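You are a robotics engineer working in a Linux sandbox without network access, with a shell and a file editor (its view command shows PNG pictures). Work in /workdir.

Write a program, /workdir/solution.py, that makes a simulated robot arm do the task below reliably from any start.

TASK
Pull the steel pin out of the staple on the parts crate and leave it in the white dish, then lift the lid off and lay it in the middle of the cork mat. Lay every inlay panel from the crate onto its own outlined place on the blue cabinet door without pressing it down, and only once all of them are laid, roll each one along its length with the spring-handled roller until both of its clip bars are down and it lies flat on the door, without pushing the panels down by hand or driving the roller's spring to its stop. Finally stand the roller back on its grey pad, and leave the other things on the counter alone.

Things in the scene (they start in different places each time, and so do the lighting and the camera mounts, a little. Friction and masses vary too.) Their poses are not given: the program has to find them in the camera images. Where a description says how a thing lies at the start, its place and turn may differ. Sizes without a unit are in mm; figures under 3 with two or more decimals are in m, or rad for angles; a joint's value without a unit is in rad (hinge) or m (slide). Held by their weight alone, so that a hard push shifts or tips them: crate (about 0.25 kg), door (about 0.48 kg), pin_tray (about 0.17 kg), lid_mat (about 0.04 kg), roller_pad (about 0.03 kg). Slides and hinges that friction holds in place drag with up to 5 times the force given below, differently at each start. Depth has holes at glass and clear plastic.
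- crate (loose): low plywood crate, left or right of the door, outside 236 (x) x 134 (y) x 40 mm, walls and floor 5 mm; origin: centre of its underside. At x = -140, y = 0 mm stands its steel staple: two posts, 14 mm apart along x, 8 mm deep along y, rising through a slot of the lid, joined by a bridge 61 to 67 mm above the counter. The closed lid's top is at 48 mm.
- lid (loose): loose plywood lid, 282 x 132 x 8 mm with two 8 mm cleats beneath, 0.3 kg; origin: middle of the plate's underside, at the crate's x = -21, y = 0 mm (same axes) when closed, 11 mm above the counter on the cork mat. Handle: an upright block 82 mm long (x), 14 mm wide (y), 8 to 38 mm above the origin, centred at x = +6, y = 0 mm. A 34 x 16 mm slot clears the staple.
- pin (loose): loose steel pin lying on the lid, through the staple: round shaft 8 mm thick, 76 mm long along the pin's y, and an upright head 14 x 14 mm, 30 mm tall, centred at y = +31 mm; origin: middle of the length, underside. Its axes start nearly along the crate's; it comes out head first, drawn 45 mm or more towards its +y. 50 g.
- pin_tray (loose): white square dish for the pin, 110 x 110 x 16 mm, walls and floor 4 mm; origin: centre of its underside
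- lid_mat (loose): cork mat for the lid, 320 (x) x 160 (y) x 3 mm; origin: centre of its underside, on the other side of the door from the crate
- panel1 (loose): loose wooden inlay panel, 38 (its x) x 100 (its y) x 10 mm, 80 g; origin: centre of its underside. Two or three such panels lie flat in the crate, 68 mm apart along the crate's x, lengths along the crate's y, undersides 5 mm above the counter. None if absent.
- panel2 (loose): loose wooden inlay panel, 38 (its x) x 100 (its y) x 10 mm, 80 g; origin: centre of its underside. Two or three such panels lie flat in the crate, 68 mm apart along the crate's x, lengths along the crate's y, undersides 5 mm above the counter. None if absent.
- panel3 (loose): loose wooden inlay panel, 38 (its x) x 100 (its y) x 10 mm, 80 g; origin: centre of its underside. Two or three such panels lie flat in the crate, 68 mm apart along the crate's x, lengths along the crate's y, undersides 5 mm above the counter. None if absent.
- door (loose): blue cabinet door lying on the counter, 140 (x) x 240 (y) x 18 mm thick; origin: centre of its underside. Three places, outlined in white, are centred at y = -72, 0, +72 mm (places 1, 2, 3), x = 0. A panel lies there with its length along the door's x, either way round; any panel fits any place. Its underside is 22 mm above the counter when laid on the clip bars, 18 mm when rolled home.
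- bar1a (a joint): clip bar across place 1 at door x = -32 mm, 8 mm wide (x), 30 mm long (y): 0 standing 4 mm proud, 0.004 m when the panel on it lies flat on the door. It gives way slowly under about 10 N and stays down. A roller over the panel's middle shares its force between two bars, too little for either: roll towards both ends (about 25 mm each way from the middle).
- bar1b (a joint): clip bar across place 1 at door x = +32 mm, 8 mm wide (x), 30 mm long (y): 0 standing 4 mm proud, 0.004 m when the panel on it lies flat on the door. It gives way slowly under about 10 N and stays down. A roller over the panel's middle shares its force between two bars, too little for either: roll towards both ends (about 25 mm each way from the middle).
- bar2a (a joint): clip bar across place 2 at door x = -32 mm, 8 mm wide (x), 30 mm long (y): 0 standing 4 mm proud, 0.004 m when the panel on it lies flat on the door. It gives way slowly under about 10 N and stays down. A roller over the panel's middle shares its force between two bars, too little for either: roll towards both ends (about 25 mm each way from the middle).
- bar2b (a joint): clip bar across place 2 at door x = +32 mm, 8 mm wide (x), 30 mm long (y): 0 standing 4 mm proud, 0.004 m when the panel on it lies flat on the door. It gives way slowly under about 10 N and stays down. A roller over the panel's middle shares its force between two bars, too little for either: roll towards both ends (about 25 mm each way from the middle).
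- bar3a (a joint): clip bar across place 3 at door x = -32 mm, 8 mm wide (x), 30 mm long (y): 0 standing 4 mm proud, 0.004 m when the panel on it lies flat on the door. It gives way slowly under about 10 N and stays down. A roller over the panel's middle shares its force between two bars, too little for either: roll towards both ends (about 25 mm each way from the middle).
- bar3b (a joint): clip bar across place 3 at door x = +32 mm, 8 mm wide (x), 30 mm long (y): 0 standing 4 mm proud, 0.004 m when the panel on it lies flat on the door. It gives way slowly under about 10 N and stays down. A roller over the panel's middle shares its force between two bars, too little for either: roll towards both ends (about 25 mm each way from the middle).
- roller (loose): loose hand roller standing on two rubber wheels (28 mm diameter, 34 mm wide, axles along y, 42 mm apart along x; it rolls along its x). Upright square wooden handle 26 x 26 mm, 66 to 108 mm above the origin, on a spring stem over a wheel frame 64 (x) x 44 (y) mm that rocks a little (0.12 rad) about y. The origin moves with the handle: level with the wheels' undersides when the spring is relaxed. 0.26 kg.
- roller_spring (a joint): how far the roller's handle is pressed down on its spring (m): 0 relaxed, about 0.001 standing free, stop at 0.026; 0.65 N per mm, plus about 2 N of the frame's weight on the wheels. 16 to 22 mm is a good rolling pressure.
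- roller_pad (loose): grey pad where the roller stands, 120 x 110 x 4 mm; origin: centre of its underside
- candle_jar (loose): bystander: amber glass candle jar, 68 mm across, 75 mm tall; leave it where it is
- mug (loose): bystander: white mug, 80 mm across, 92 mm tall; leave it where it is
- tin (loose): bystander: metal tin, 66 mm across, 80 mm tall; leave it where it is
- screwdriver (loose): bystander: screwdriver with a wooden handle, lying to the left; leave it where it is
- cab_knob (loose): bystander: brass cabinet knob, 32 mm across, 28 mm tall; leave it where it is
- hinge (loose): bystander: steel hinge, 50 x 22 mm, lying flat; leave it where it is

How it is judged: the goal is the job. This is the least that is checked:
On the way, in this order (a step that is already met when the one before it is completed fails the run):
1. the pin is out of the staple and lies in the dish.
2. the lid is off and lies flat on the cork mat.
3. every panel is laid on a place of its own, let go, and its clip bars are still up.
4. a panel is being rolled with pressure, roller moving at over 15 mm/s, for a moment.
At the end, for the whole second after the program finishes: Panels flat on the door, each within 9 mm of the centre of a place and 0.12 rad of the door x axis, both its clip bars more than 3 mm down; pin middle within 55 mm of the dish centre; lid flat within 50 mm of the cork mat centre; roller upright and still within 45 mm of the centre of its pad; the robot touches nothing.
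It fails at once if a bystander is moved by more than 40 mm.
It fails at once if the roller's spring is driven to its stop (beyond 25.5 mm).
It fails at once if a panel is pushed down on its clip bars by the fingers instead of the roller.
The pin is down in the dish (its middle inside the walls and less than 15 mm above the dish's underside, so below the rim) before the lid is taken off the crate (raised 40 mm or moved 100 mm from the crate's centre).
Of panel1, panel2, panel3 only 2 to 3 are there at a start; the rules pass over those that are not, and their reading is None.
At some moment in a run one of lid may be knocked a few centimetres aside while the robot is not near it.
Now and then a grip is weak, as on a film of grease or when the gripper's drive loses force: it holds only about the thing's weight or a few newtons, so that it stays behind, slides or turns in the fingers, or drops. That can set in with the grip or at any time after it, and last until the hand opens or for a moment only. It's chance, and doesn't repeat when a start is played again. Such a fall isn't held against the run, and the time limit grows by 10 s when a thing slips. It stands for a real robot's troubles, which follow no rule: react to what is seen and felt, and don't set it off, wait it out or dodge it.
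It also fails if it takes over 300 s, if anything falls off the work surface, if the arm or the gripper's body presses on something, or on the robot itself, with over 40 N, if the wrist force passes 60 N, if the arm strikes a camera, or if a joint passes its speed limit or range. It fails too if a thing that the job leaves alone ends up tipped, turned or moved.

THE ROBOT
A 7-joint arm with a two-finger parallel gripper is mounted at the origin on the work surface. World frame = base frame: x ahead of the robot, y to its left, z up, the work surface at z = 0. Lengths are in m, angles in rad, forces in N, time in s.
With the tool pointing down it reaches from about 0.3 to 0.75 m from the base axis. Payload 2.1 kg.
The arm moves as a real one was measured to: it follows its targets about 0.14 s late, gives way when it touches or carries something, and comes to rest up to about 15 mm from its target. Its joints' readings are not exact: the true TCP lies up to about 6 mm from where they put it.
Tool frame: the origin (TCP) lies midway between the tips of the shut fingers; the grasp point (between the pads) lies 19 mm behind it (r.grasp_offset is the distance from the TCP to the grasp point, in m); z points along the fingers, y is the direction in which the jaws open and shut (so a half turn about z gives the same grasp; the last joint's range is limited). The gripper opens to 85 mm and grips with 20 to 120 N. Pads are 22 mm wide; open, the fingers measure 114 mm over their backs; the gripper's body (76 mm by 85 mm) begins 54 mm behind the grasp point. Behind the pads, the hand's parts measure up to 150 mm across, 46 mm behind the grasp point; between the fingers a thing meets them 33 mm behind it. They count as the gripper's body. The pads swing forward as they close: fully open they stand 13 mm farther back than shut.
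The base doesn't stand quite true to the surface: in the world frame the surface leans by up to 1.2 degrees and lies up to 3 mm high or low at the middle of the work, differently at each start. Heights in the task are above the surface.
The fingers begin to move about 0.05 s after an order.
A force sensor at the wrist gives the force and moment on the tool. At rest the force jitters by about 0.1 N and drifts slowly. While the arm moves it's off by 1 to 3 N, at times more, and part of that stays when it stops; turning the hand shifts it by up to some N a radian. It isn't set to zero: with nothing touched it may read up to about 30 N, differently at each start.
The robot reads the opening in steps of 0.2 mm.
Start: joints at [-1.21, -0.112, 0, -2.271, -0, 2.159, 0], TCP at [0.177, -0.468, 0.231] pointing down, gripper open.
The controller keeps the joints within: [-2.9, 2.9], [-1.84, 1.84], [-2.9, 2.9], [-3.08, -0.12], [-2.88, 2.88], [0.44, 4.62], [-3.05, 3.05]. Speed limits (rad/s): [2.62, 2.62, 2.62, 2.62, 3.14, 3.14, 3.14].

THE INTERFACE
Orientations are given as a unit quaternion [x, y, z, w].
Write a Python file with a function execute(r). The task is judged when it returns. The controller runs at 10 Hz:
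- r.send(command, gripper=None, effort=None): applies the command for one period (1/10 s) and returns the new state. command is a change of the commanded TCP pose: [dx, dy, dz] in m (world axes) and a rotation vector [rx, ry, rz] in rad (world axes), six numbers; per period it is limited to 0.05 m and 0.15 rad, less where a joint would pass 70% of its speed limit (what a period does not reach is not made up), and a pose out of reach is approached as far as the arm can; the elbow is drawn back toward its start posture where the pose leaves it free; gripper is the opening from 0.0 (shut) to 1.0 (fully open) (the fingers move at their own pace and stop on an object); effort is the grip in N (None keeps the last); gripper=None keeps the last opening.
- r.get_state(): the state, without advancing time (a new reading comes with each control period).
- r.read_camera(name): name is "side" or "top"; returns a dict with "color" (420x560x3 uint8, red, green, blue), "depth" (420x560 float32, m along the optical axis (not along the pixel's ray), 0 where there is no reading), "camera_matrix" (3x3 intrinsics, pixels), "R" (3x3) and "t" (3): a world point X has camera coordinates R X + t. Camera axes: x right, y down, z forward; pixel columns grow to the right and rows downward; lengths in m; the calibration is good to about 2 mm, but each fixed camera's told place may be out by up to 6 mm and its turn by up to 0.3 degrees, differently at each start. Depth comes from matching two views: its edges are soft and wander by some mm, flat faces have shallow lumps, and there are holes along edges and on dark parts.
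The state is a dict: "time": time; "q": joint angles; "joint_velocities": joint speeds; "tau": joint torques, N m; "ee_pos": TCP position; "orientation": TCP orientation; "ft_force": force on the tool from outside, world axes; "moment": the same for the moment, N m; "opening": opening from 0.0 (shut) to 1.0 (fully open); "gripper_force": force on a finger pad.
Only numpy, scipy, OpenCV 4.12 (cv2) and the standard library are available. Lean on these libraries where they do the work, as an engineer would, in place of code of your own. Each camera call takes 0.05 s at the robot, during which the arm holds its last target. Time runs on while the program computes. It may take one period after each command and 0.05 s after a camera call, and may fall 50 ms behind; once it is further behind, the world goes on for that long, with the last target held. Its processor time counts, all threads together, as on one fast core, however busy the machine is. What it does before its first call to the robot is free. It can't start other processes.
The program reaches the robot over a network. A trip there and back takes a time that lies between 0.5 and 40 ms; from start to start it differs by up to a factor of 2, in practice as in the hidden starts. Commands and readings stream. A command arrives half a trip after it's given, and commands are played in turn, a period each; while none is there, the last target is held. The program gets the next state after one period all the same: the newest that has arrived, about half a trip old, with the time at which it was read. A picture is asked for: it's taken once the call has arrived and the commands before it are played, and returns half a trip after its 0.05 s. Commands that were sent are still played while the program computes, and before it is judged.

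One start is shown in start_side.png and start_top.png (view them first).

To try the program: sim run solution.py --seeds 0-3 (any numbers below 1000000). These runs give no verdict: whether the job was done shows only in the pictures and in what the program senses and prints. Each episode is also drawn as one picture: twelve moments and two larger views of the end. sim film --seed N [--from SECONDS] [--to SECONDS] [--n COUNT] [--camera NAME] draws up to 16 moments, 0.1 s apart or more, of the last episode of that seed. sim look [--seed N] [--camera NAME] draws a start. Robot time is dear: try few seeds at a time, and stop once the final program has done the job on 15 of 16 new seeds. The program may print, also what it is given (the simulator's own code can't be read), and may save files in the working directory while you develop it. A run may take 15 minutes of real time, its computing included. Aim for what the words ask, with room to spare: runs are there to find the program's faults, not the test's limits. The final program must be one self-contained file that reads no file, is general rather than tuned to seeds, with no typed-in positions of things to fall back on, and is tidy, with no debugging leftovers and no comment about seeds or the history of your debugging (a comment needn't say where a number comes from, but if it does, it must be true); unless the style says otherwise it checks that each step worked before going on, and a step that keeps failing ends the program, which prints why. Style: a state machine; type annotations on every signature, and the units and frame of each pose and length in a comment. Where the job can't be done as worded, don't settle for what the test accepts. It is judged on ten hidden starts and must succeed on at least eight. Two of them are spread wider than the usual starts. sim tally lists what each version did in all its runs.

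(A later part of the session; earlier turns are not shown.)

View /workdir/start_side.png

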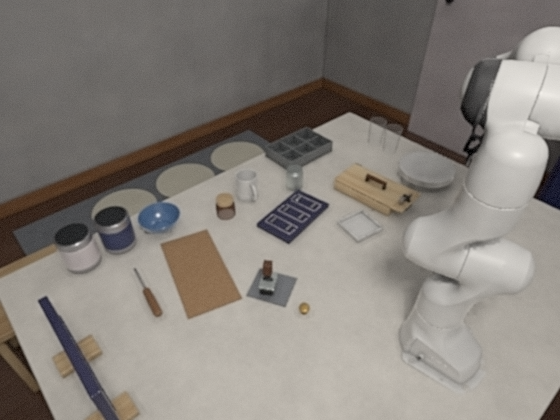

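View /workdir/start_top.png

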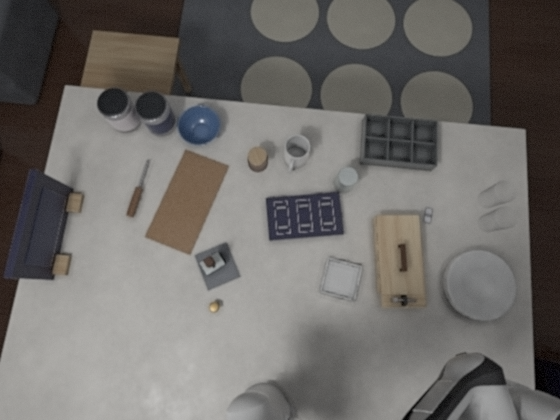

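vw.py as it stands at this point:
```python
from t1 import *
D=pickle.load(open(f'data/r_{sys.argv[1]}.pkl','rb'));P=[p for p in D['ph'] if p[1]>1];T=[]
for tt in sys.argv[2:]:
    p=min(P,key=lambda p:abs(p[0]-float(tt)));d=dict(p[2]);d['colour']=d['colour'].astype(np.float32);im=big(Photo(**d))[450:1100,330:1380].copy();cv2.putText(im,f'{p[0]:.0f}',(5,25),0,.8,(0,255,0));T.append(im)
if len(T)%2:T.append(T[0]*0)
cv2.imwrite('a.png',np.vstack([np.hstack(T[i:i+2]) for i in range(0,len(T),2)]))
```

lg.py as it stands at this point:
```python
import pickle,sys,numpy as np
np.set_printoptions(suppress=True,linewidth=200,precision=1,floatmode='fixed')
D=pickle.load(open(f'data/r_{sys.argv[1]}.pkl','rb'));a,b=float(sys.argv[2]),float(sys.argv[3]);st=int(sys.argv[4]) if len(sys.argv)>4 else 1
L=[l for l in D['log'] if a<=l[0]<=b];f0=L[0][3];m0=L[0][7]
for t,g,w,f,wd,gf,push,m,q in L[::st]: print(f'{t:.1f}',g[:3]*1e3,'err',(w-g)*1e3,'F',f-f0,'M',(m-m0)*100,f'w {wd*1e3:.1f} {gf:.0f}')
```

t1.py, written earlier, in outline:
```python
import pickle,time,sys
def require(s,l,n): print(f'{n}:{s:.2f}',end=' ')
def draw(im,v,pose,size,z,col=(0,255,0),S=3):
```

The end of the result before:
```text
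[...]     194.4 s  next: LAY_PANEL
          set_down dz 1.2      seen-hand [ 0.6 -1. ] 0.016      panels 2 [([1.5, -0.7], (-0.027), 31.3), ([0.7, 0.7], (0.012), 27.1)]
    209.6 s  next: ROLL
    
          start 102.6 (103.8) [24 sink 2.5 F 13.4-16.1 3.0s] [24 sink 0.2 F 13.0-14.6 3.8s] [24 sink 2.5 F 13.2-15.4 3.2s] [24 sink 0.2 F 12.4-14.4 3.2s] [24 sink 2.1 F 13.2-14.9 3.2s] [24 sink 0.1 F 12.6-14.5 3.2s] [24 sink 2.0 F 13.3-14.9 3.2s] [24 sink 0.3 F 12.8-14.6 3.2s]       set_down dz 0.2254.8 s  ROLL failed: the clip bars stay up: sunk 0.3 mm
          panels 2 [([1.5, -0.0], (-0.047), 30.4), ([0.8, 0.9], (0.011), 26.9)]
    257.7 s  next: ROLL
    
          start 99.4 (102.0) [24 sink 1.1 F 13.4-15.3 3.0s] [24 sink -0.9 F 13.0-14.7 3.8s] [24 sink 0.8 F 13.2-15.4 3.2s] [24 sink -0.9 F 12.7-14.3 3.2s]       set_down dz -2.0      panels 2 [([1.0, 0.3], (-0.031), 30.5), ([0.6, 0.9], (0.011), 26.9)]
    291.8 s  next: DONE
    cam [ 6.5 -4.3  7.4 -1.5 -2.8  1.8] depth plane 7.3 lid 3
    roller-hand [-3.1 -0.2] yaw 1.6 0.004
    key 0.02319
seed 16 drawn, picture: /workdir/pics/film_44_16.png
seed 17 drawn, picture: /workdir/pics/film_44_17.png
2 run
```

```bash
cd /workdir && sim look --seed 15 --camera top; python3 vw.py 0.02319 39 135 179 209 257 291; cp a.png b.png;  python3 vw.py -0.03817 29 41 170 183 209 269; python3 lg.py 0.02319 216 232 3 | cut -c1-130
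```

View /workdir/b.png

View /workdir/a.png

```text
picture: /workdir/pics/look_1.png
216.0 [453.0  96.6  76.0] err [0.3 0.6 5.3 2.4] F [0.0 0.0 0.0] M [0.0 0.0 0.0] w 56.0 0
216.3 [453.0  96.6  75.0] err [ 0.0  0.6 -0.5  2.5] F [-0.5 -0.9  0.3] M [ 0.2 -0.8 -1.1] w 56.0 0
216.6 [453.0  96.6  75.0] err [ 0.1  0.4 -0.7  2.1] F [-0.1 -1.0  0.3] M [-0.0 -0.8 -1.4] w 36.5 0
216.9 [453.0  96.6  75.0] err [ 0.3  0.4 -0.6  2.2] F [-0.5 -0.6  0.5] M [-1.1  7.2  0.4] w 24.8 98
217.2 [453.0  96.6  83.3] err [ 0.4  0.5 -8.7  2.2] F [-0.7 -0.9  0.2] M [-2.9 15.0 -0.1] w 24.8 98
217.5 [453.0  96.6 108.7] err [ -1.2  -0.3 -22.6   1.2] F [-1.0 -1.8 -2.9] M [-0.3  2.1  0.4] w 24.8 98
217.8 [455.8  96.4 117.0] err [-0.6  0.0 -7.3  0.4] F [-0.6 -0.6 -1.9] M [-1.2 -1.8 -0.2] w 24.8 98
218.1 [491.8  93.9 117.0] err [-26.0   0.6  -0.6  -0.3] F [-1.3 -1.0 -2.6] M [-2.0  9.8  0.5] w 24.8 98
218.4 [550.9  89.7 117.0] err [-39.4   2.3   2.0   1.9] F [-0.3 -1.3 -2.8] M [-1.5  3.9  0.1] w 24.8 98
218.7 [610.0  85.6 117.0] err [-37.0   3.4   0.3   3.0] F [ 0.6 -2.1 -2.0] M [ 0.8 -2.7 -0.4] w 24.8 98
219.0 [646.0  83.0 117.0] err [-20.7   0.2  -3.0  -1.4] F [-0.1 -0.9 -2.7] M [ -1.2 -11.1  -0.1] w 24.8 98
219.3 [648.9  82.8 117.0] err [-1.2 -1.6 -6.5 -4.7] F [ 0.2 -1.0 -2.8] M [-0.7 -6.9 -0.0] w 24.8 98
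219.6 [648.9  82.8 117.0] err [ 2.0 -1.0 -3.5 -4.4] F [-0.5 -0.5 -2.6] M [ 2.2 -2.1 -0.7] w 24.8 98
219.9 [648.9  82.8 117.0] err [ 2.5 -0.7 -1.9 -3.7] F [-0.1 -1.0 -2.2] M [ 1.7 -0.4  0.3] w 24.8 98
220.2 [648.9  82.8 117.0] err [ 1.4 -0.1 -1.4 -2.8] F [-0.5 -1.0 -2.6] M [ 0.0 -0.1  0.6] w 24.8 98
220.5 [648.9  82.8 117.0] err [ 0.7 -0.1 -1.3 -2.9] F [-0.3 -1.0 -2.4] M [ 2.3  0.2 -1.5] w 24.8 98
220.8 [648.9  82.8 111.0] err [-0.2 -0.0  3.8 -2.9] F [-0.1 -0.7 -2.3] M [ 0.9 -2.1  0.7] w 24.8 98
221.1 [648.9  82.8 102.0] err [-2.6  0.1  5.5 -2.4] F [ 0.1 -0.6 -2.5] M [ 0.8 -1.2 -0.1] w 24.8 98
221.4 [648.9  82.8  93.0] err [-2.3  0.1  8.7 -2.6] F [-1.1 -0.6  1.1] M [-1.5 21.7  1.4] w 24.8 98
221.7 [648.9  82.8  99.0] err [-1.4  0.0 -2.2 -2.8] F [-0.7 -0.7  4.2] M [-4.9 27.6  0.8] w 24.8 99
222.0 [648.9  82.8  99.0] err [-0.5  0.1 -3.2 -3.1] F [-0.9 -1.1  4.9] M [-5.5 26.4  1.7] w 24.8 99
222.3 [648.9  82.8  95.6] err [-0.6  0.0  0.8 -3.2] F [ 0.1 -1.0  4.7] M [ -0.0 -12.1   0.3] w 24.8 99
222.6 [648.9  82.8  88.9] err [-1.3 -0.0  0.8 -3.2] F [ 0.1 -1.0  8.6] M [ 1.6 -4.2  1.4] w 24.8 99
222.9 [648.9  82.8  83.8] err [-1.4 -0.1 -0.1 -3.2] F [-0.8 -1.6 12.5] M [-1.5 15.4  2.3] w 24.8 99
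223.2 [649.9  82.9  83.3] err [-2.7 -0.1 -0.8 -3.2] F [-1.4 -1.2 12.7] M [-3.2 36.3  2.2] w 24.8 100
223.5 [651.0  82.9  83.3] err [-3.1 -0.1 -1.6 -3.4] F [-1.6 -1.2 13.0] M [-5.6 41.7  2.8] w 24.8 100
223.8 [640.5  82.5  83.3] err [ 7.4  0.3 -2.4 -3.4] F [-1.0 -2.0 13.7] M [-8.0 10.6  1.2] w 24.8 100
224.1 [630.0  82.0  83.3] err [13.2  0.5 -2.1 -3.2] F [ 0.8 -1.1 12.9] M [-10.0 -27.4   1.6] w 24.8 100
224.4 [625.6  81.8  83.3] err [ 8.0  0.2 -1.8 -2.5] F [ 0.1 -1.7 12.2] M [ -9.9 -22.2  -1.9] w 24.8 100
224.7 [623.7  81.7  83.3] err [ 7.0  0.2 -1.4 -2.3] F [ 0.5 -1.1 11.8] M [ -9.5 -20.9  -2.8] w 24.8 100
225.0 [621.3  81.6  83.3] err [ 6.1  0.1 -1.6 -2.1] F [ 0.2 -1.5 11.9] M [-11.7 -20.6  -3.5] w 24.8 100
225.3 [620.8  81.6  83.3] err [ 5.6  0.1 -1.0 -2.0] F [ 0.6 -1.8 11.4] M [-12.1 -17.3  -3.5] w 24.8 100
225.6 [619.7  81.5  83.3] err [ 5.2  0.1 -1.1 -1.9] F [ 0.6 -1.8 11.4] M [-12.6 -17.8  -3.0] w 24.8 100
225.9 [620.0  81.5  83.3] err [ 4.7  0.1 -0.9 -1.9] F [ 0.1 -1.6 11.2] M [-14.8  -8.2  -1.9] w 24.8 100
226.2 [620.0  81.5  83.3] err [ 4.7  0.1 -0.9 -1.9] F [ 0.2 -1.6 11.1] M [-14.4  -9.0  -3.3] w 24.8 100
226.5 [620.0  81.5  83.3] err [ 4.7  0.1 -0.9 -1.9] F [ 0.2 -1.5 11.2] M [-15.9  -8.7  -3.7] w 24.8 100
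226.8 [630.5  82.0  83.3] err [-5.6 -0.3 -0.0 -1.8] F [-1.1 -2.5 10.6] M [-36.1  22.2  -2.0] w 24.8 100
227.1 [641.0  82.5  83.3] err [-11.7  -0.6  -0.5  -2.2] F [-2.1 -1.7 11.6] M [-29.8  58.3  -0.0] w 24.8 99
227.4 [651.5  83.0  83.3] err [-11.9  -0.5  -0.3  -3.2] F [-1.8 -2.5 11.2] M [-24.2  58.4   2.3] w 24.8 99
227.7 [662.0  83.4  83.3] err [-11.9  -0.5  -0.1  -4.2] F [-2.5 -1.4 11.3] M [-20.9  58.2   5.4] w 24.8 99
228.0 [669.2  83.8  83.3] err [-9.0 -0.3 -0.0 -3.9] F [-2.4 -1.2 11.7] M [-19.5  55.6   7.4] w 24.8 100
228.3 [671.5  83.9  83.3] err [-5.8 -0.2 -0.3 -3.8] F [-1.8 -1.6 12.0] M [-20.1  51.7   5.5] w 24.8 100
228.6 [674.9  84.0  83.3] err [-6.4 -0.2  0.0 -3.8] F [-2.1 -1.5 11.5] M [-20.3  50.4   6.2] w 24.8 100
228.9 [675.4  84.0  83.3] err [-4.3 -0.1 -0.1 -3.9] F [-2.0 -2.0 12.2] M [-20.7  50.2   7.2] w 24.8 100
229.2 [676.4  84.1  83.3] err [-4.7 -0.1 -0.1 -3.9] F [-2.0 -1.5 12.0] M [-20.6  50.2   7.4] w 24.8 100
229.5 [677.2  84.1  83.3] err [-4.5 -0.1 -0.0 -3.9] F [-2.0 -1.4 12.0] M [-20.2  50.0   5.6] w 24.8 100
229.8 [677.2  84.1  83.3] err [-3.9 -0.0 -0.1 -4.0] F [-2.1 -1.8 12.1] M [-19.8  49.6   6.7] w 24.8 100
230.1 [677.2  84.1  83.3] err [-3.9 -0.0 -0.1 -4.0] F [-2.1 -1.6 12.0] M [-18.9  50.5   5.9] w 24.8 100
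230.4 [673.7  84.0  83.3] err [-0.4  0.1 -0.1 -4.0] F [-2.1 -1.7 12.0] M [-18.7  49.8   5.9] w 24.8 100
230.7 [663.2  83.5  83.3] err [ 9.8  0.5 -1.0 -4.1] F [ 0.2 -1.6 12.7] M [ -6.6 -21.6   5.2] w 24.8 100
231.0 [652.7  83.0  83.3] err [13.3  0.6 -0.4 -3.7] F [ 0.1 -1.6 11.8] M [-10.7 -29.3   6.2] w 24.8 100
231.3 [642.2  82.5  83.3] err [13.2  0.5 -0.7 -3.1] F [ 1.3 -1.9 11.5] M [-12.5 -29.0   2.8] w 24.8 100
231.6 [631.7  82.1  83.3] err [13.0  0.4 -0.8 -2.5] F [ 0.9 -1.1 12.0] M [-15.6 -27.0   1.4] w 24.8 100
231.9 [627.1  81.9  83.3] err [ 8.1  0.1 -0.7 -1.8] F [ 0.4 -1.3 11.2] M [-14.2 -20.3  -1.6] w 24.8 100
```

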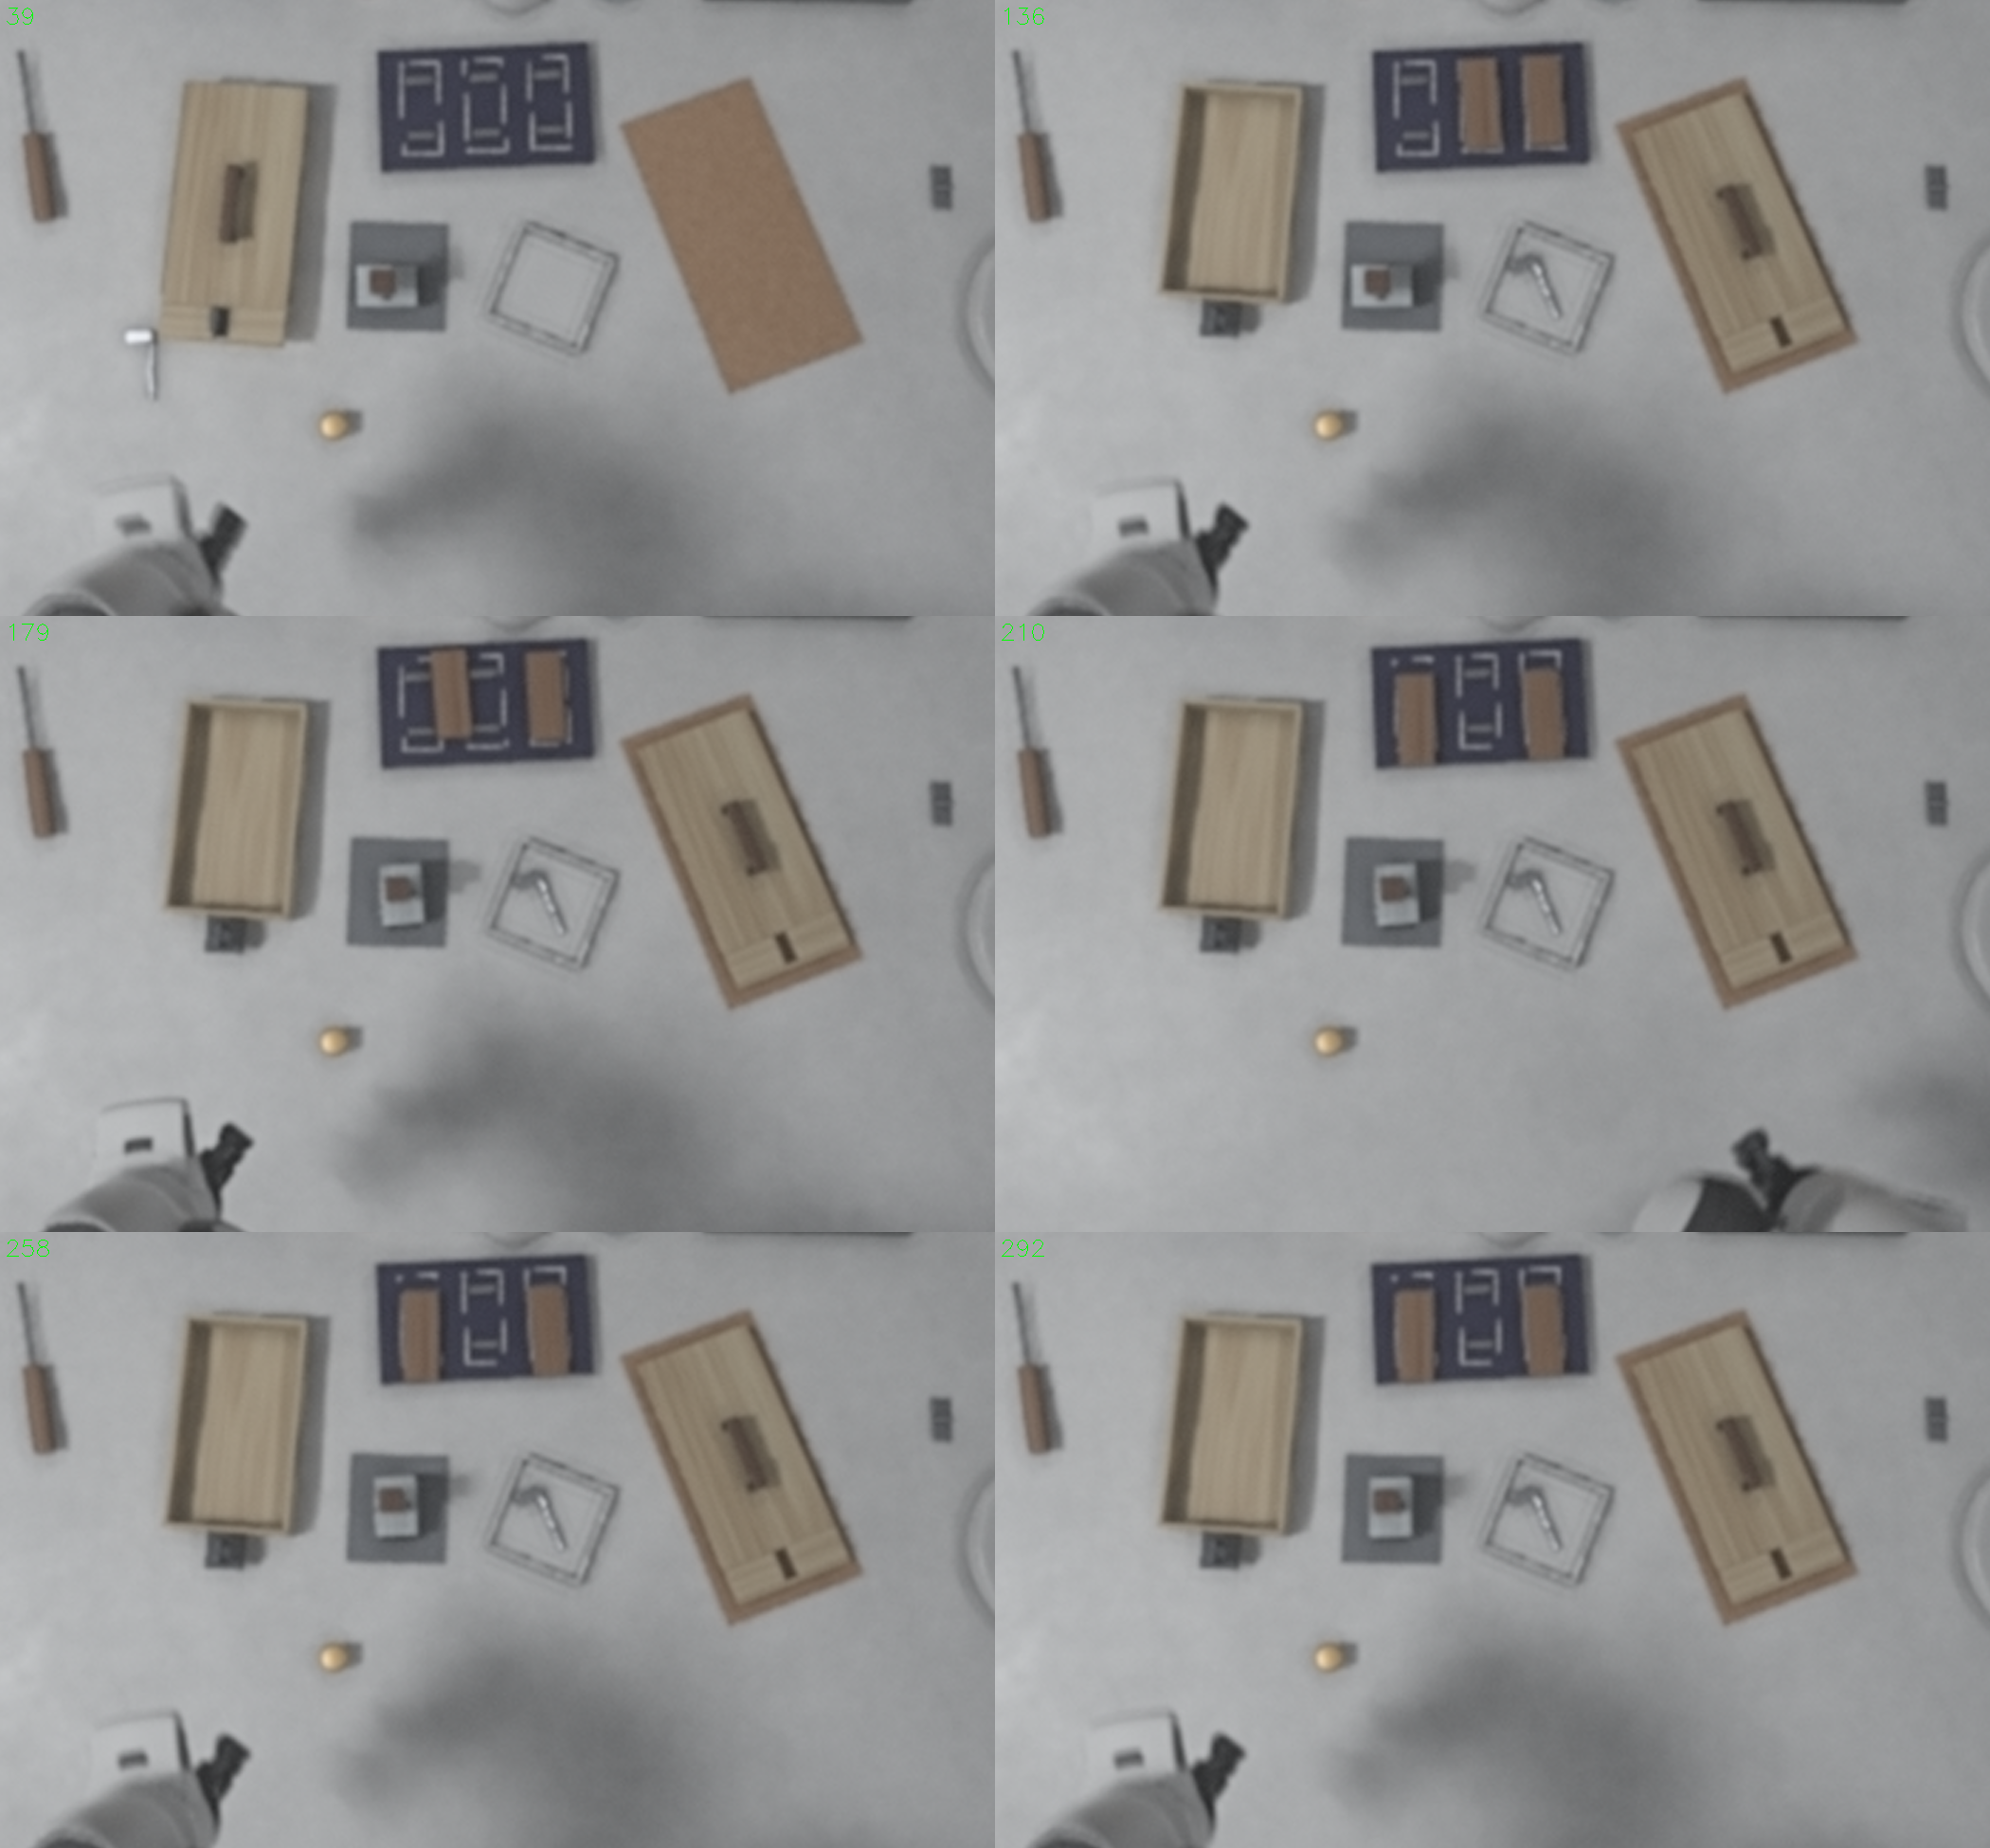

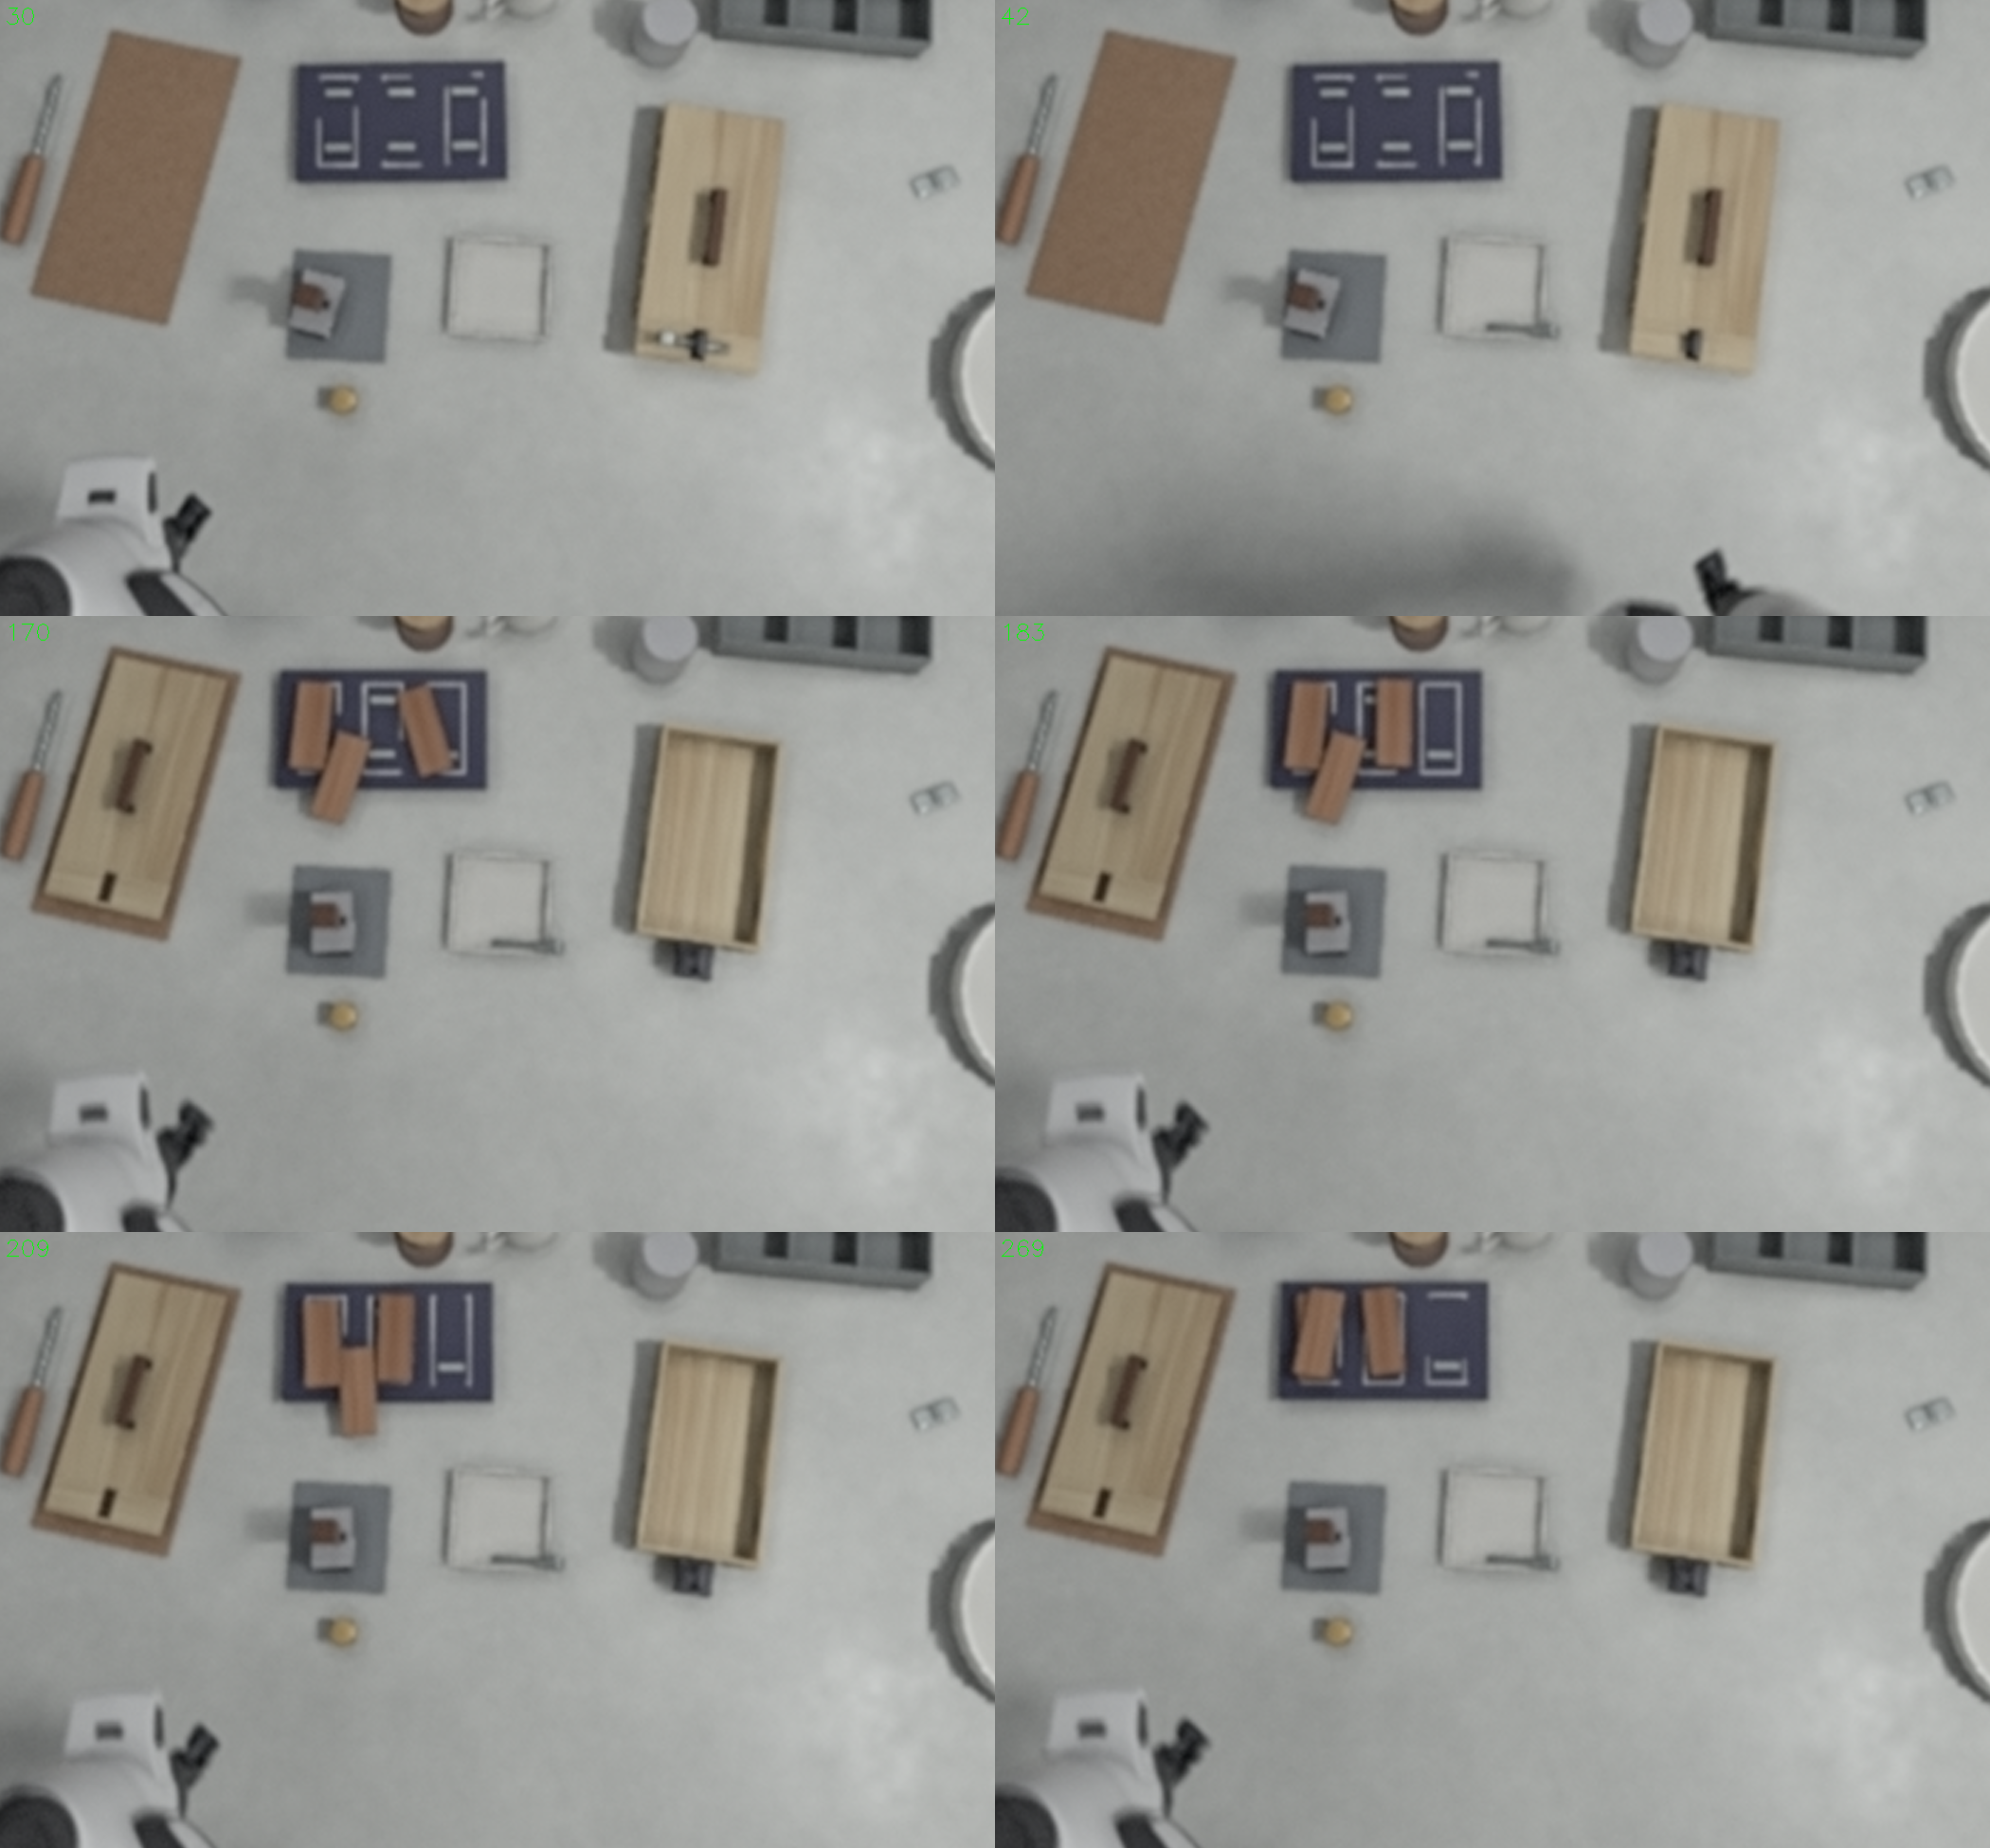

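View /workdir/pics/look_1.png

```bash
cd /workdir && cat cap.py; ls -la data
```

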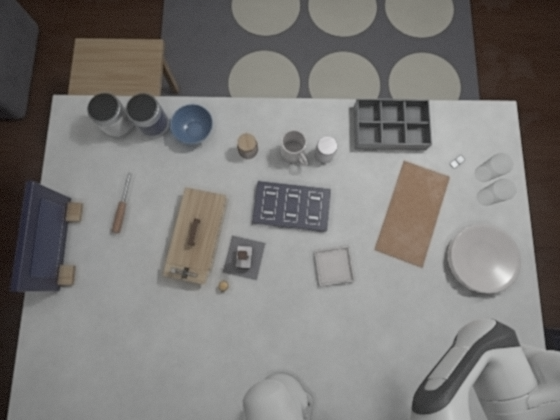

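```text
import numpy as np, pickle, os, time
def execute(r):
    n=len([f for f in os.listdir('/workdir/data') if f.startswith('cap')])
    s=r.get_state(); print(s, r.grasp_offset, [a for a in dir(r) if not a.startswith('_')])
    d={'top':[r.read_camera('top') for _ in range(6)],'side':[r.read_camera('side') for _ in range(6)],'s':s}
    print(r.get_state()['time'])
    for c in('top','side'):
        print(d[c][0]['camera_matrix'],d[c][0]['R'],-d[c][0]['R'].T@d[c][0]['t'])
    pickle.dump(d,open(f'/workdir/data/cap_{d["top"][0]["t"][0]:.5f}.pkl','wb'))
    print(f'{d["top"][0]["t"][0]:.5f}')
total 918436
drwxr-xr-x 2 agent agent     4096 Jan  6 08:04 .
drwxr-xr-x 5 agent agent     4096 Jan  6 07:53 ..
-rw-r--r-- 1 agent agent 33283037 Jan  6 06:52 ex1.pkl
-rw-r--r-- 1 agent agent 44724636 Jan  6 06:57 ex2_0.04059.pkl
-rw-r--r-- 1 agent agent 31465530 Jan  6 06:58 ex3_0.01606.pkl
-rw-r--r-- 1 agent agent 31465530 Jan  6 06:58 ex3_0.06549.pkl
-rw-r--r-- 1 agent agent 11414675 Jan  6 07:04 j0_0.01606.pkl
-rw-r--r-- 1 agent agent 11411475 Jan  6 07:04 j0_0.01706.pkl
-rw-r--r-- 1 agent agent 11422020 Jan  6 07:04 j0_0.04059.pkl
-rw-r--r-- 1 agent agent 11423180 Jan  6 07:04 j0_0.06549.pkl
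-rw-r--r-- 1 agent agent 28996834 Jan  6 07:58 r_-0.00548.pkl
-rw-r--r-- 1 agent agent 28901606 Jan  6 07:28 r_-0.00658.pkl
-rw-r--r-- 1 agent agent 28480173 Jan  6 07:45 r_-0.01063.pkl
-rw-r--r-- 1 agent agent 40514927 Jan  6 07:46 r_-0.01477.pkl
-rw-r--r-- 1 agent agent 26558656 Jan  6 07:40 r_-0.01877.pkl
-rw-r--r-- 1 agent agent 26460535 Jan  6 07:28 r_-0.02935.pkl
-rw-r--r-- 1 agent agent 26542599 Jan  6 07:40 r_-0.03568.pkl
-rw-r--r-- 1 agent agent 59765143 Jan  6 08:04 r_-0.03817.pkl
-rw-r--r-- 1 agent agent 33732068 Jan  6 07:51 r_0.00315.pkl
-rw-r--r-- 1 agent agent 28913980 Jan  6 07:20 r_0.01606.pkl
-rw-r--r-- 1 agent agent 35928221 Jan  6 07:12 r_0.01706.pkl
-rw-r--r-- 1 agent agent 31264351 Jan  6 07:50 r_0.02167.pkl
-rw-r--r-- 1 agent agent 41020660 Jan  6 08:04 r_0.02319.pkl
-rw-r--r-- 1 agent agent 24085081 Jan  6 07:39 r_0.03651.pkl
-rw-r--r-- 1 agent agent 28891440 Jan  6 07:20 r_0.04059.pkl
-rw-r--r-- 1 agent agent 24046798 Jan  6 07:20 r_0.06549.pkl
-rw-r--r-- 1 agent agent 28888472 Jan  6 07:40 r_0.06712.pkl
-rw-r--r-- 1 agent agent 19762105 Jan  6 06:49 s0.pkl
-rw-r--r-- 1 agent agent 19762105 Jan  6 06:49 s1.pkl
-rw-r--r-- 1 agent agent 19762105 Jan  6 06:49 s2.pkl
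-rw-r--r-- 1 agent agent 19762105 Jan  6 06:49 s3.pkl
-rw-r--r-- 1 agent agent 19762105 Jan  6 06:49 s4.pkl
-rw-r--r-- 1 agent agent 19762105 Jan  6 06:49 s5.pkl
-rw-r--r-- 1 agent agent 19762105 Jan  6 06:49 s6.pkl
-rw-r--r-- 1 agent agent 19762105 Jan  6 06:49 s7.pkl
-rw-r--r-- 1 agent agent 26348478 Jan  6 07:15 tip_0.01706.pkl
-rw-r--r-- 1 agent agent 26348478 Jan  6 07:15 tip_0.04059.pkl
```

```bash
cd /workdir && rm data/ex*.pkl data/j0* data/tip*; mkdir -p st; cat > cap2.py <<'E'
import numpy as np, pickle, os
def execute(r):
    F=[r.read_camera('top') for _ in range(4)]
    k=f'{F[0]["t"][0]:.5f}';print('key',k)
    pickle.dump(F,open(f'/workdir/st/{k}.pkl','wb'))
E
sim run cap2.py --seeds 15,20-79 > C.txt 2>&1; grep -E "^seed.*ran|key" C.txt | paste - - | awk '{print $2,$NF}' | tr -d : > keys.txt; wc -l keys.txt
cat > t15.py <<'E'
from t1 import *
import t1
K=dict(l.split() for l in open('keys.txt'))
def load(s):
    ph=Photo.of(pickle.load(open(f'st/{K[s]}.pkl','rb')));c=Counter().raised(View(ph,Counter()).plane);return ph,View(ph,c)
if __name__=='__main__':
  T=[]
  for s in (sys.argv[1:] or K):
    ph,v=load(s);im=big(ph,2);print(s,end=' ')
    try:
        door=find_door(v);draw(im,v,door,DOOR_SIZE,.018,S=2)
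        for y in PLACES_Y: draw(im,v,door.shifted(0,y),PANEL_SIZE,.018,(0,0,255),2)
        mat=find_mat(v);draw(im,v,mat,MAT_SIZE,.003,S=2);dish=find_dish(v);draw(im,v,dish,DISH_SIZE,.016,S=2)
        lid,top=find_lid(v);draw(im,v,lid,LID_SIZE,top,S=2);draw(im,v,lid.shifted(SLOT_X),SLOT_SIZE,top,S=2)
        head=find_stapled_head(v,lid.shifted(SLOT_X));draw(im,v,head,(.014,.014),.078,(0,0,255),2)
        rol,b=find_roller(v);draw(im,v,rol,FRAME_SIZE,b+FRAME_TOP,S=2);pad=find_pad(v,rol);draw(im,v,pad,PAD_SIZE,.004,S=2)
        f=lambda im,sz,z,p:np.median(v.read(im,patch(sz,z),p))
        print(f'top {top*1e3:.0f} b {b*1e3:.0f} head',np.round(lid.shifted(SLOT_X).local(head.xy)*1e3),f'W door {f(v.warmth,(.13,.2),.018,door):.3f} L {f(v.light,(.13,.2),.018,door):.2f} mat {f(v.warmth,(.3,.14),.003,mat):.3f} lid {f(v.warmth,(.26,.12),.048,lid):.3f} grip {f(v.warmth,(.016,.016),.111,rol):.3f} padL {np.median(v.read(v.light,border((.1,.09),.004)[0],pad)):.2f}')
    except Exception as e: print('ERR',repr(e))
    im=im[260:680,240:940].copy();cv2.putText(im,s,(5,25),0,.8,(0,0,255),2);T.append(im)
  while len(T)%12:T.append(T[0]*0)
  for n in range(0,len(T),12): cv2.imwrite(f'sheet{n//12}.png',np.vstack([np.hstack(T[i:i+3]) for i in range(n,n+12,3)]))
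E
python3 t15.py
```

```text
61 keys.txt
15 door:-inf cork mat:1.00 dish:1.29 lid:1.50 grey pad:1.00 top 47 b 4 head [ 2. 29.] W door -0.000 L 0.97 mat 0.110 lid 0.082 grip 0.058 padL 0.63
20 door:0.96 cork mat:1.00 dish:1.37 lid:1.43 grey pad:1.00 top 48 b 4 head [-2. 30.] W door -0.080 L 0.43 mat 0.124 lid 0.063 grip 0.056 padL 0.49
21 door:0.42 cork mat:1.00 dish:1.25 lid:1.50 grey pad:0.96 top 49 b 4 head [ 1. 35.] W door -0.034 L 0.61 mat 0.120 lid 0.070 grip 0.045 padL 0.68
22 door:0.96 cork mat:1.00 dish:1.24 lid:1.45 grey pad:0.92 top 48 b 4 head [ 1. 27.] W door -0.074 L 0.42 mat 0.115 lid 0.073 grip 0.062 padL 0.56
23 door:0.92 cork mat:1.00 dish:1.34 lid:1.47 grey pad:0.96 top 48 b 4 head [ 0. 29.] W door -0.069 L 0.49 mat 0.112 lid 0.079 grip 0.046 padL 0.68
24 door:0.90 cork mat:1.00 dish:1.16 lid:1.44 grey pad:0.93 top 47 b 4 head [ 1. 38.] W door -0.056 L 0.47 mat 0.113 lid 0.091 grip 0.090 padL 0.68
25 door:0.65 cork mat:0.97 dish:1.24 lid:1.49 grey pad:0.91 top 48 b 4 head [ 0. 31.] W door -0.045 L 0.60 mat 0.102 lid 0.070 grip 0.043 padL 0.77
26 door:0.92 cork mat:1.00 dish:1.32 lid:1.50 grey pad:1.00 top 49 b 4 head [ 1. 29.] W door -0.063 L 0.42 mat 0.116 lid 0.092 grip 0.048 padL 0.63
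27 door:0.94 cork mat:1.00 dish:1.20 lid:1.50 grey pad:0.96 top 48 b 4 head [ 0. 34.] W door -0.056 L 0.49 mat 0.123 lid 0.076 grip 0.068 padL 0.66
28 door:0.92 cork mat:1.00 dish:1.11 lid:1.49 grey pad:0.92 top 48 b 4 head [ 1. 33.] W door -0.071 L 0.49 mat 0.110 lid 0.083 grip 0.057 padL 0.65
29 door:0.93 cork mat:1.00 dish:1.31 lid:1.47 grey pad:0.96 top 48 b 4 head [ 1. 31.] W door -0.068 L 0.43 mat 0.132 lid 0.083 grip 0.067 padL 0.62
30 door:0.84 cork mat:1.00 dish:1.20 lid:1.49 grey pad:0.96 top 49 b 4 head [ 1. 31.] W door -0.058 L 0.43 mat 0.120 lid 0.092 grip 0.069 padL 0.66
31 door:0.91 cork mat:1.00 dish:1.26 lid:1.50 grey pad:0.88 top 48 b 4 head [ 1. 34.] W door -0.071 L 0.36 mat 0.127 lid 0.093 grip 0.108 padL 0.62
32 door:0.91 cork mat:1.00 dish:1.39 lid:1.50 grey pad:0.93 top 48 b 4 head [ 2. 37.] W door -0.068 L 0.40 mat 0.119 lid 0.090 grip 0.077 padL 0.61
33 door:0.98 cork mat:1.00 dish:1.28 lid:1.46 grey pad:0.96 top 48 b 4 head [-2. 29.] W door -0.085 L 0.42 mat 0.111 lid 0.076 grip 0.069 padL 0.66
34 door:0.40 cork mat:1.00 dish:1.11 lid:1.43 grey pad:1.00 top 47 b 4 head [-1. 34.] W door -0.031 L 0.53 mat 0.107 lid 0.090 grip 0.042 padL 0.69
35 door:0.33 cork mat:1.00 dish:1.35 lid:1.48 grey pad:1.00 top 48 b 4 head [ 1. 32.] W door -0.026 L 0.50 mat 0.106 lid 0.080 grip 0.048 padL 0.69
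36 door:0.25 cork mat:1.00 dish:1.14 lid:1.50 grey pad:0.96 top 48 b 4 head [ 4. 32.] W door -0.037 L 0.55 mat 0.114 lid 0.099 grip 0.054 padL 0.63
37 door:0.96 cork mat:1.00 dish:1.19 lid:1.42 grey pad:0.96 top 48 b 4 head [ 2. 37.] W door -0.091 L 0.38 mat 0.114 lid 0.080 grip 0.099 padL 0.58
38 door:0.71 cork mat:0.88 dish:1.14 lid:1.50 grey pad:0.96 top 48 b 4 head [ 2. 32.] W door -0.046 L 0.55 mat 0.100 lid 0.076 grip 0.046 padL 0.64
39 door:0.91 cork mat:1.00 dish:1.13 lid:1.50 grey pad:0.96 top 47 b 4 head [-0. 32.] W door -0.059 L 0.46 mat 0.132 lid 0.074 grip 0.070 padL 0.58
40 door:0.92 cork mat:1.00 dish:1.25 lid:1.50 grey pad:0.96 top 48 b 4 head [-1. 33.] W door -0.058 L 0.42 mat 0.113 lid 0.082 grip 0.060 padL 0.60
41 door:0.30 cork mat:0.91 dish:1.23 lid:1.43 grey pad:0.96 top 48 b 4 head [ 0. 32.] W door -0.030 L 0.70 mat 0.090 lid 0.078 grip 0.045 padL 0.64
42 door:0.67 cork mat:1.00 dish:1.10 lid:1.50 grey pad:0.98 top 47 b 4 head [ 1. 34.] W door -0.048 L 0.56 mat 0.100 lid 0.079 grip 0.041 padL 0.66
43 door:0.97 cork mat:1.00 dish:1.21 lid:1.50 grey pad:0.96 top 47 b 4 head [-3. 31.] W door -0.085 L 0.32 mat 0.126 lid 0.094 grip 0.082 padL 0.59
44 door:0.95 cork mat:1.00 dish:1.34 lid:1.50 grey pad:1.00 top 48 b 4 head [ 1. 34.] W door -0.072 L 0.43 mat 0.127 lid 0.087 grip 0.083 padL 0.71
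45 door:0.96 cork mat:1.00 dish:1.32 lid:1.50 grey pad:0.95 top 49 b 4 head [-2. 34.] W door -0.081 L 0.42 mat 0.128 lid 0.083 grip 0.085 padL 0.61
46 door:0.90 cork mat:1.00 dish:1.08 lid:1.43 grey pad:0.96 top 47 b 4 head [-2. 30.] W door -0.074 L 0.45 mat 0.118 lid 0.076 grip 0.069 padL 0.56
47 door:0.92 cork mat:1.00 dish:1.14 lid:1.50 grey pad:0.98 top 48 b 4 head [ 4. 32.] W door -0.072 L 0.46 mat 0.128 lid 0.083 grip 0.062 padL 0.65
48 door:0.90 cork mat:1.00 dish:1.13 lid:1.41 grey pad:0.88 top 48 b 4 head [ 2. 33.] W door -0.096 L 0.42 mat 0.116 lid 0.058 grip 0.054 padL 0.64
49 door:0.89 cork mat:1.00 dish:1.17 lid:1.50 grey pad:0.92 top 48 b 4 head [ 6. 33.] W door -0.055 L 0.45 mat 0.108 lid 0.077 grip 0.061 padL 0.56
50 door:0.90 cork mat:1.00 dish:1.28 lid:1.42 grey pad:1.00 top 48 b 4 head [-1. 29.] W door -0.058 L 0.46 mat 0.120 lid 0.087 grip 0.103 padL 0.52
51 door:0.93 cork mat:1.00 dish:1.19 lid:1.50 grey pad:0.92 top 48 b 4 head [ 0. 33.] W door -0.093 L 0.38 mat 0.124 lid 0.081 grip 0.064 padL 0.64
52 door:0.94 cork mat:1.00 dish:1.26 lid:1.46 grey pad:0.95 top 48 b 4 head [-1. 36.] W door -0.069 L 0.42 mat 0.119 lid 0.083 grip 0.062 padL 0.65
53 door:0.91 cork mat:1.00 dish:1.17 lid:1.43 grey pad:0.96 top 48 b 4 head [ 1. 22.] W door -0.077 L 0.42 mat 0.124 lid 0.066 grip 0.061 padL 0.56
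54 door:0.55 cork mat:1.00 dish:1.35 lid:1.46 grey pad:1.00 top 47 b 4 head [-1. 37.] W door -0.044 L 0.53 mat 0.115 lid 0.069 grip 0.051 padL 0.69
55 door:0.96 cork mat:1.00 dish:1.26 lid:1.50 grey pad:0.96 top 48 b 4 head [-1. 32.] W door -0.080 L 0.38 mat 0.127 lid 0.083 grip 0.060 padL 0.66
56 door:0.94 cork mat:1.00 dish:1.27 lid:1.49 grey pad:0.96 top 47 b 4 head [-2. 33.] W door -0.081 L 0.39 mat 0.125 lid 0.080 grip 0.066 padL 0.69
57 door:0.94 cork mat:1.00 dish:1.26 lid:1.50 grey pad:0.96 top 49 b 4 head [ 1. 35.] W door -0.081 L 0.34 mat 0.134 lid 0.091 grip 0.078 padL 0.59
58 door:0.62 cork mat:1.00 dish:1.34 lid:1.47 grey pad:0.38 top 48 b 4 head [-2. 34.] W door -0.046 L 0.49 mat 0.100 lid 0.074 grip 0.040 padL 0.56
59 door:0.74 cork mat:1.00 dish:1.07 lid:1.50 grey pad:0.93 top 48 b 4 head [-1. 36.] W door -0.048 L 0.55 mat 0.119 lid 0.075 grip 0.064 padL 0.65
60 door:0.80 cork mat:1.00 dish:1.34 lid:1.46 grey pad:0.96 top 48 b 4 head [ 1. 34.] W door -0.049 L 0.51 mat 0.098 lid 0.065 grip 0.038 padL 0.64
61 door:0.80 cork mat:1.00 dish:1.37 lid:1.50 grey pad:1.00 top 49 b 4 head [-1. 24.] W door -0.047 L 0.59 mat 0.117 lid 0.071 grip 0.049 padL 0.65
62 door:0.90 cork mat:1.00 dish:1.28 lid:1.48 grey pad:1.00 top 48 b 4 head [ 2. 26.] W door -0.065 L 0.44 mat 0.127 lid 0.093 grip 0.100 padL 0.59
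63 door:0.78 cork mat:0.97 dish:1.03 lid:1.49 grey pad:0.96 top 47 b 4 head [-0. 35.] W door -0.046 L 0.52 mat 0.097 lid 0.083 grip 0.044 padL 0.65
64 door:0.98 cork mat:1.00 dish:1.24 lid:1.50 grey pad:0.96 top 47 b 4 head [-2. 38.] W door -0.093 L 0.36 mat 0.124 lid 0.085 grip 0.081 padL 0.66
65 door:0.89 cork mat:1.00 dish:1.16 lid:1.49 grey pad:0.92 top 47 b 4 head [-0. 33.] W door -0.068 L 0.48 mat 0.119 lid 0.076 grip 0.084 padL 0.66
66 door:0.95 cork mat:1.00 dish:1.20 lid:1.49 grey pad:0.98 top 48 b 4 head [-3. 33.] W door -0.084 L 0.40 mat 0.119 lid 0.063 grip 0.062 padL 0.68
67 door:0.96 cork mat:1.00 dish:1.37 lid:1.50 grey pad:1.00 top 49 b 4 head [-1. 39.] W door -0.081 L 0.38 mat 0.120 lid 0.084 grip 0.079 padL 0.60
68 door:0.88 cork mat:1.00 dish:1.26 lid:1.50 grey pad:0.62 top 47 b 4 head [ 2. 31.] W door -0.052 L 0.55 mat 0.106 lid 0.077 grip 0.047 padL 0.80
69 door:0.91 cork mat:1.00 dish:1.24 lid:1.41 grey pad:0.96 top 47 b 4 head [-0. 28.] W door -0.065 L 0.48 mat 0.110 lid 0.083 grip 0.047 padL 0.72
70 door:0.71 cork mat:0.98 dish:1.25 lid:1.50 grey pad:1.00 top 48 b 4 head [-2. 30.] W door -0.045 L 0.56 mat 0.101 lid 0.074 grip 0.035 padL 0.70
71 door:0.00 cork mat:0.40 dish:1.25 lid:1.35 grey pad:0.96 top 49 b 4 head [ 1. 37.] W door -0.011 L 0.70 mat 0.073 lid 0.075 grip 0.025 padL 0.68
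72 door:0.65 cork mat:1.00 dish:1.26 lid:1.50 grey pad:0.94 top 47 b 4 head [-1. 36.] W door -0.043 L 0.50 mat 0.107 lid 0.087 grip 0.057 padL 0.61
73 door:0.93 cork mat:1.00 dish:1.19 lid:1.47 grey pad:0.95 top 49 b 4 head [ 0. 31.] W door -0.071 L 0.47 mat 0.117 lid 0.077 grip 0.055 padL 0.63
74 door:0.91 cork mat:1.00 dish:1.23 lid:1.50 grey pad:1.00 top 47 b 4 head [ 1. 38.] W door -0.065 L 0.52 mat 0.112 lid 0.065 grip 0.067 padL 0.70
75 door:0.90 cork mat:1.00 dish:1.17 lid:1.50 grey pad:0.96 top 48 b 4 head [ 2. 35.] W door -0.059 L 0.48 mat 0.121 lid 0.074 grip 0.065 padL 0.66
76 door:0.89 cork mat:1.00 dish:1.27 lid:1.50 grey pad:1.00 top 48 b 4 head [ 1. 30.] W door -0.063 L 0.46 mat 0.121 lid 0.086 grip 0.078 padL 0.61
77 door:0.93 cork mat:1.00 dish:1.30 lid:1.48 grey pad:1.00 top 48 b 4 head [-3. 37.] W door -0.078 L 0.43 mat 0.119 lid 0.080 grip 0.053 padL 0.72
78 door:0.95 cork mat:1.00 dish:1.23 lid:1.50 grey pad:0.96 top 47 b 4 head [-2. 39.] W door -0.081 L 0.42 mat 0.117 lid 0.083 grip 0.065 padL 0.59
79 door:0.37 cork mat:1.00 dish:1.16 lid:1.50 ERR TypeError('cannot unpack non-iterable NoneType object')
```

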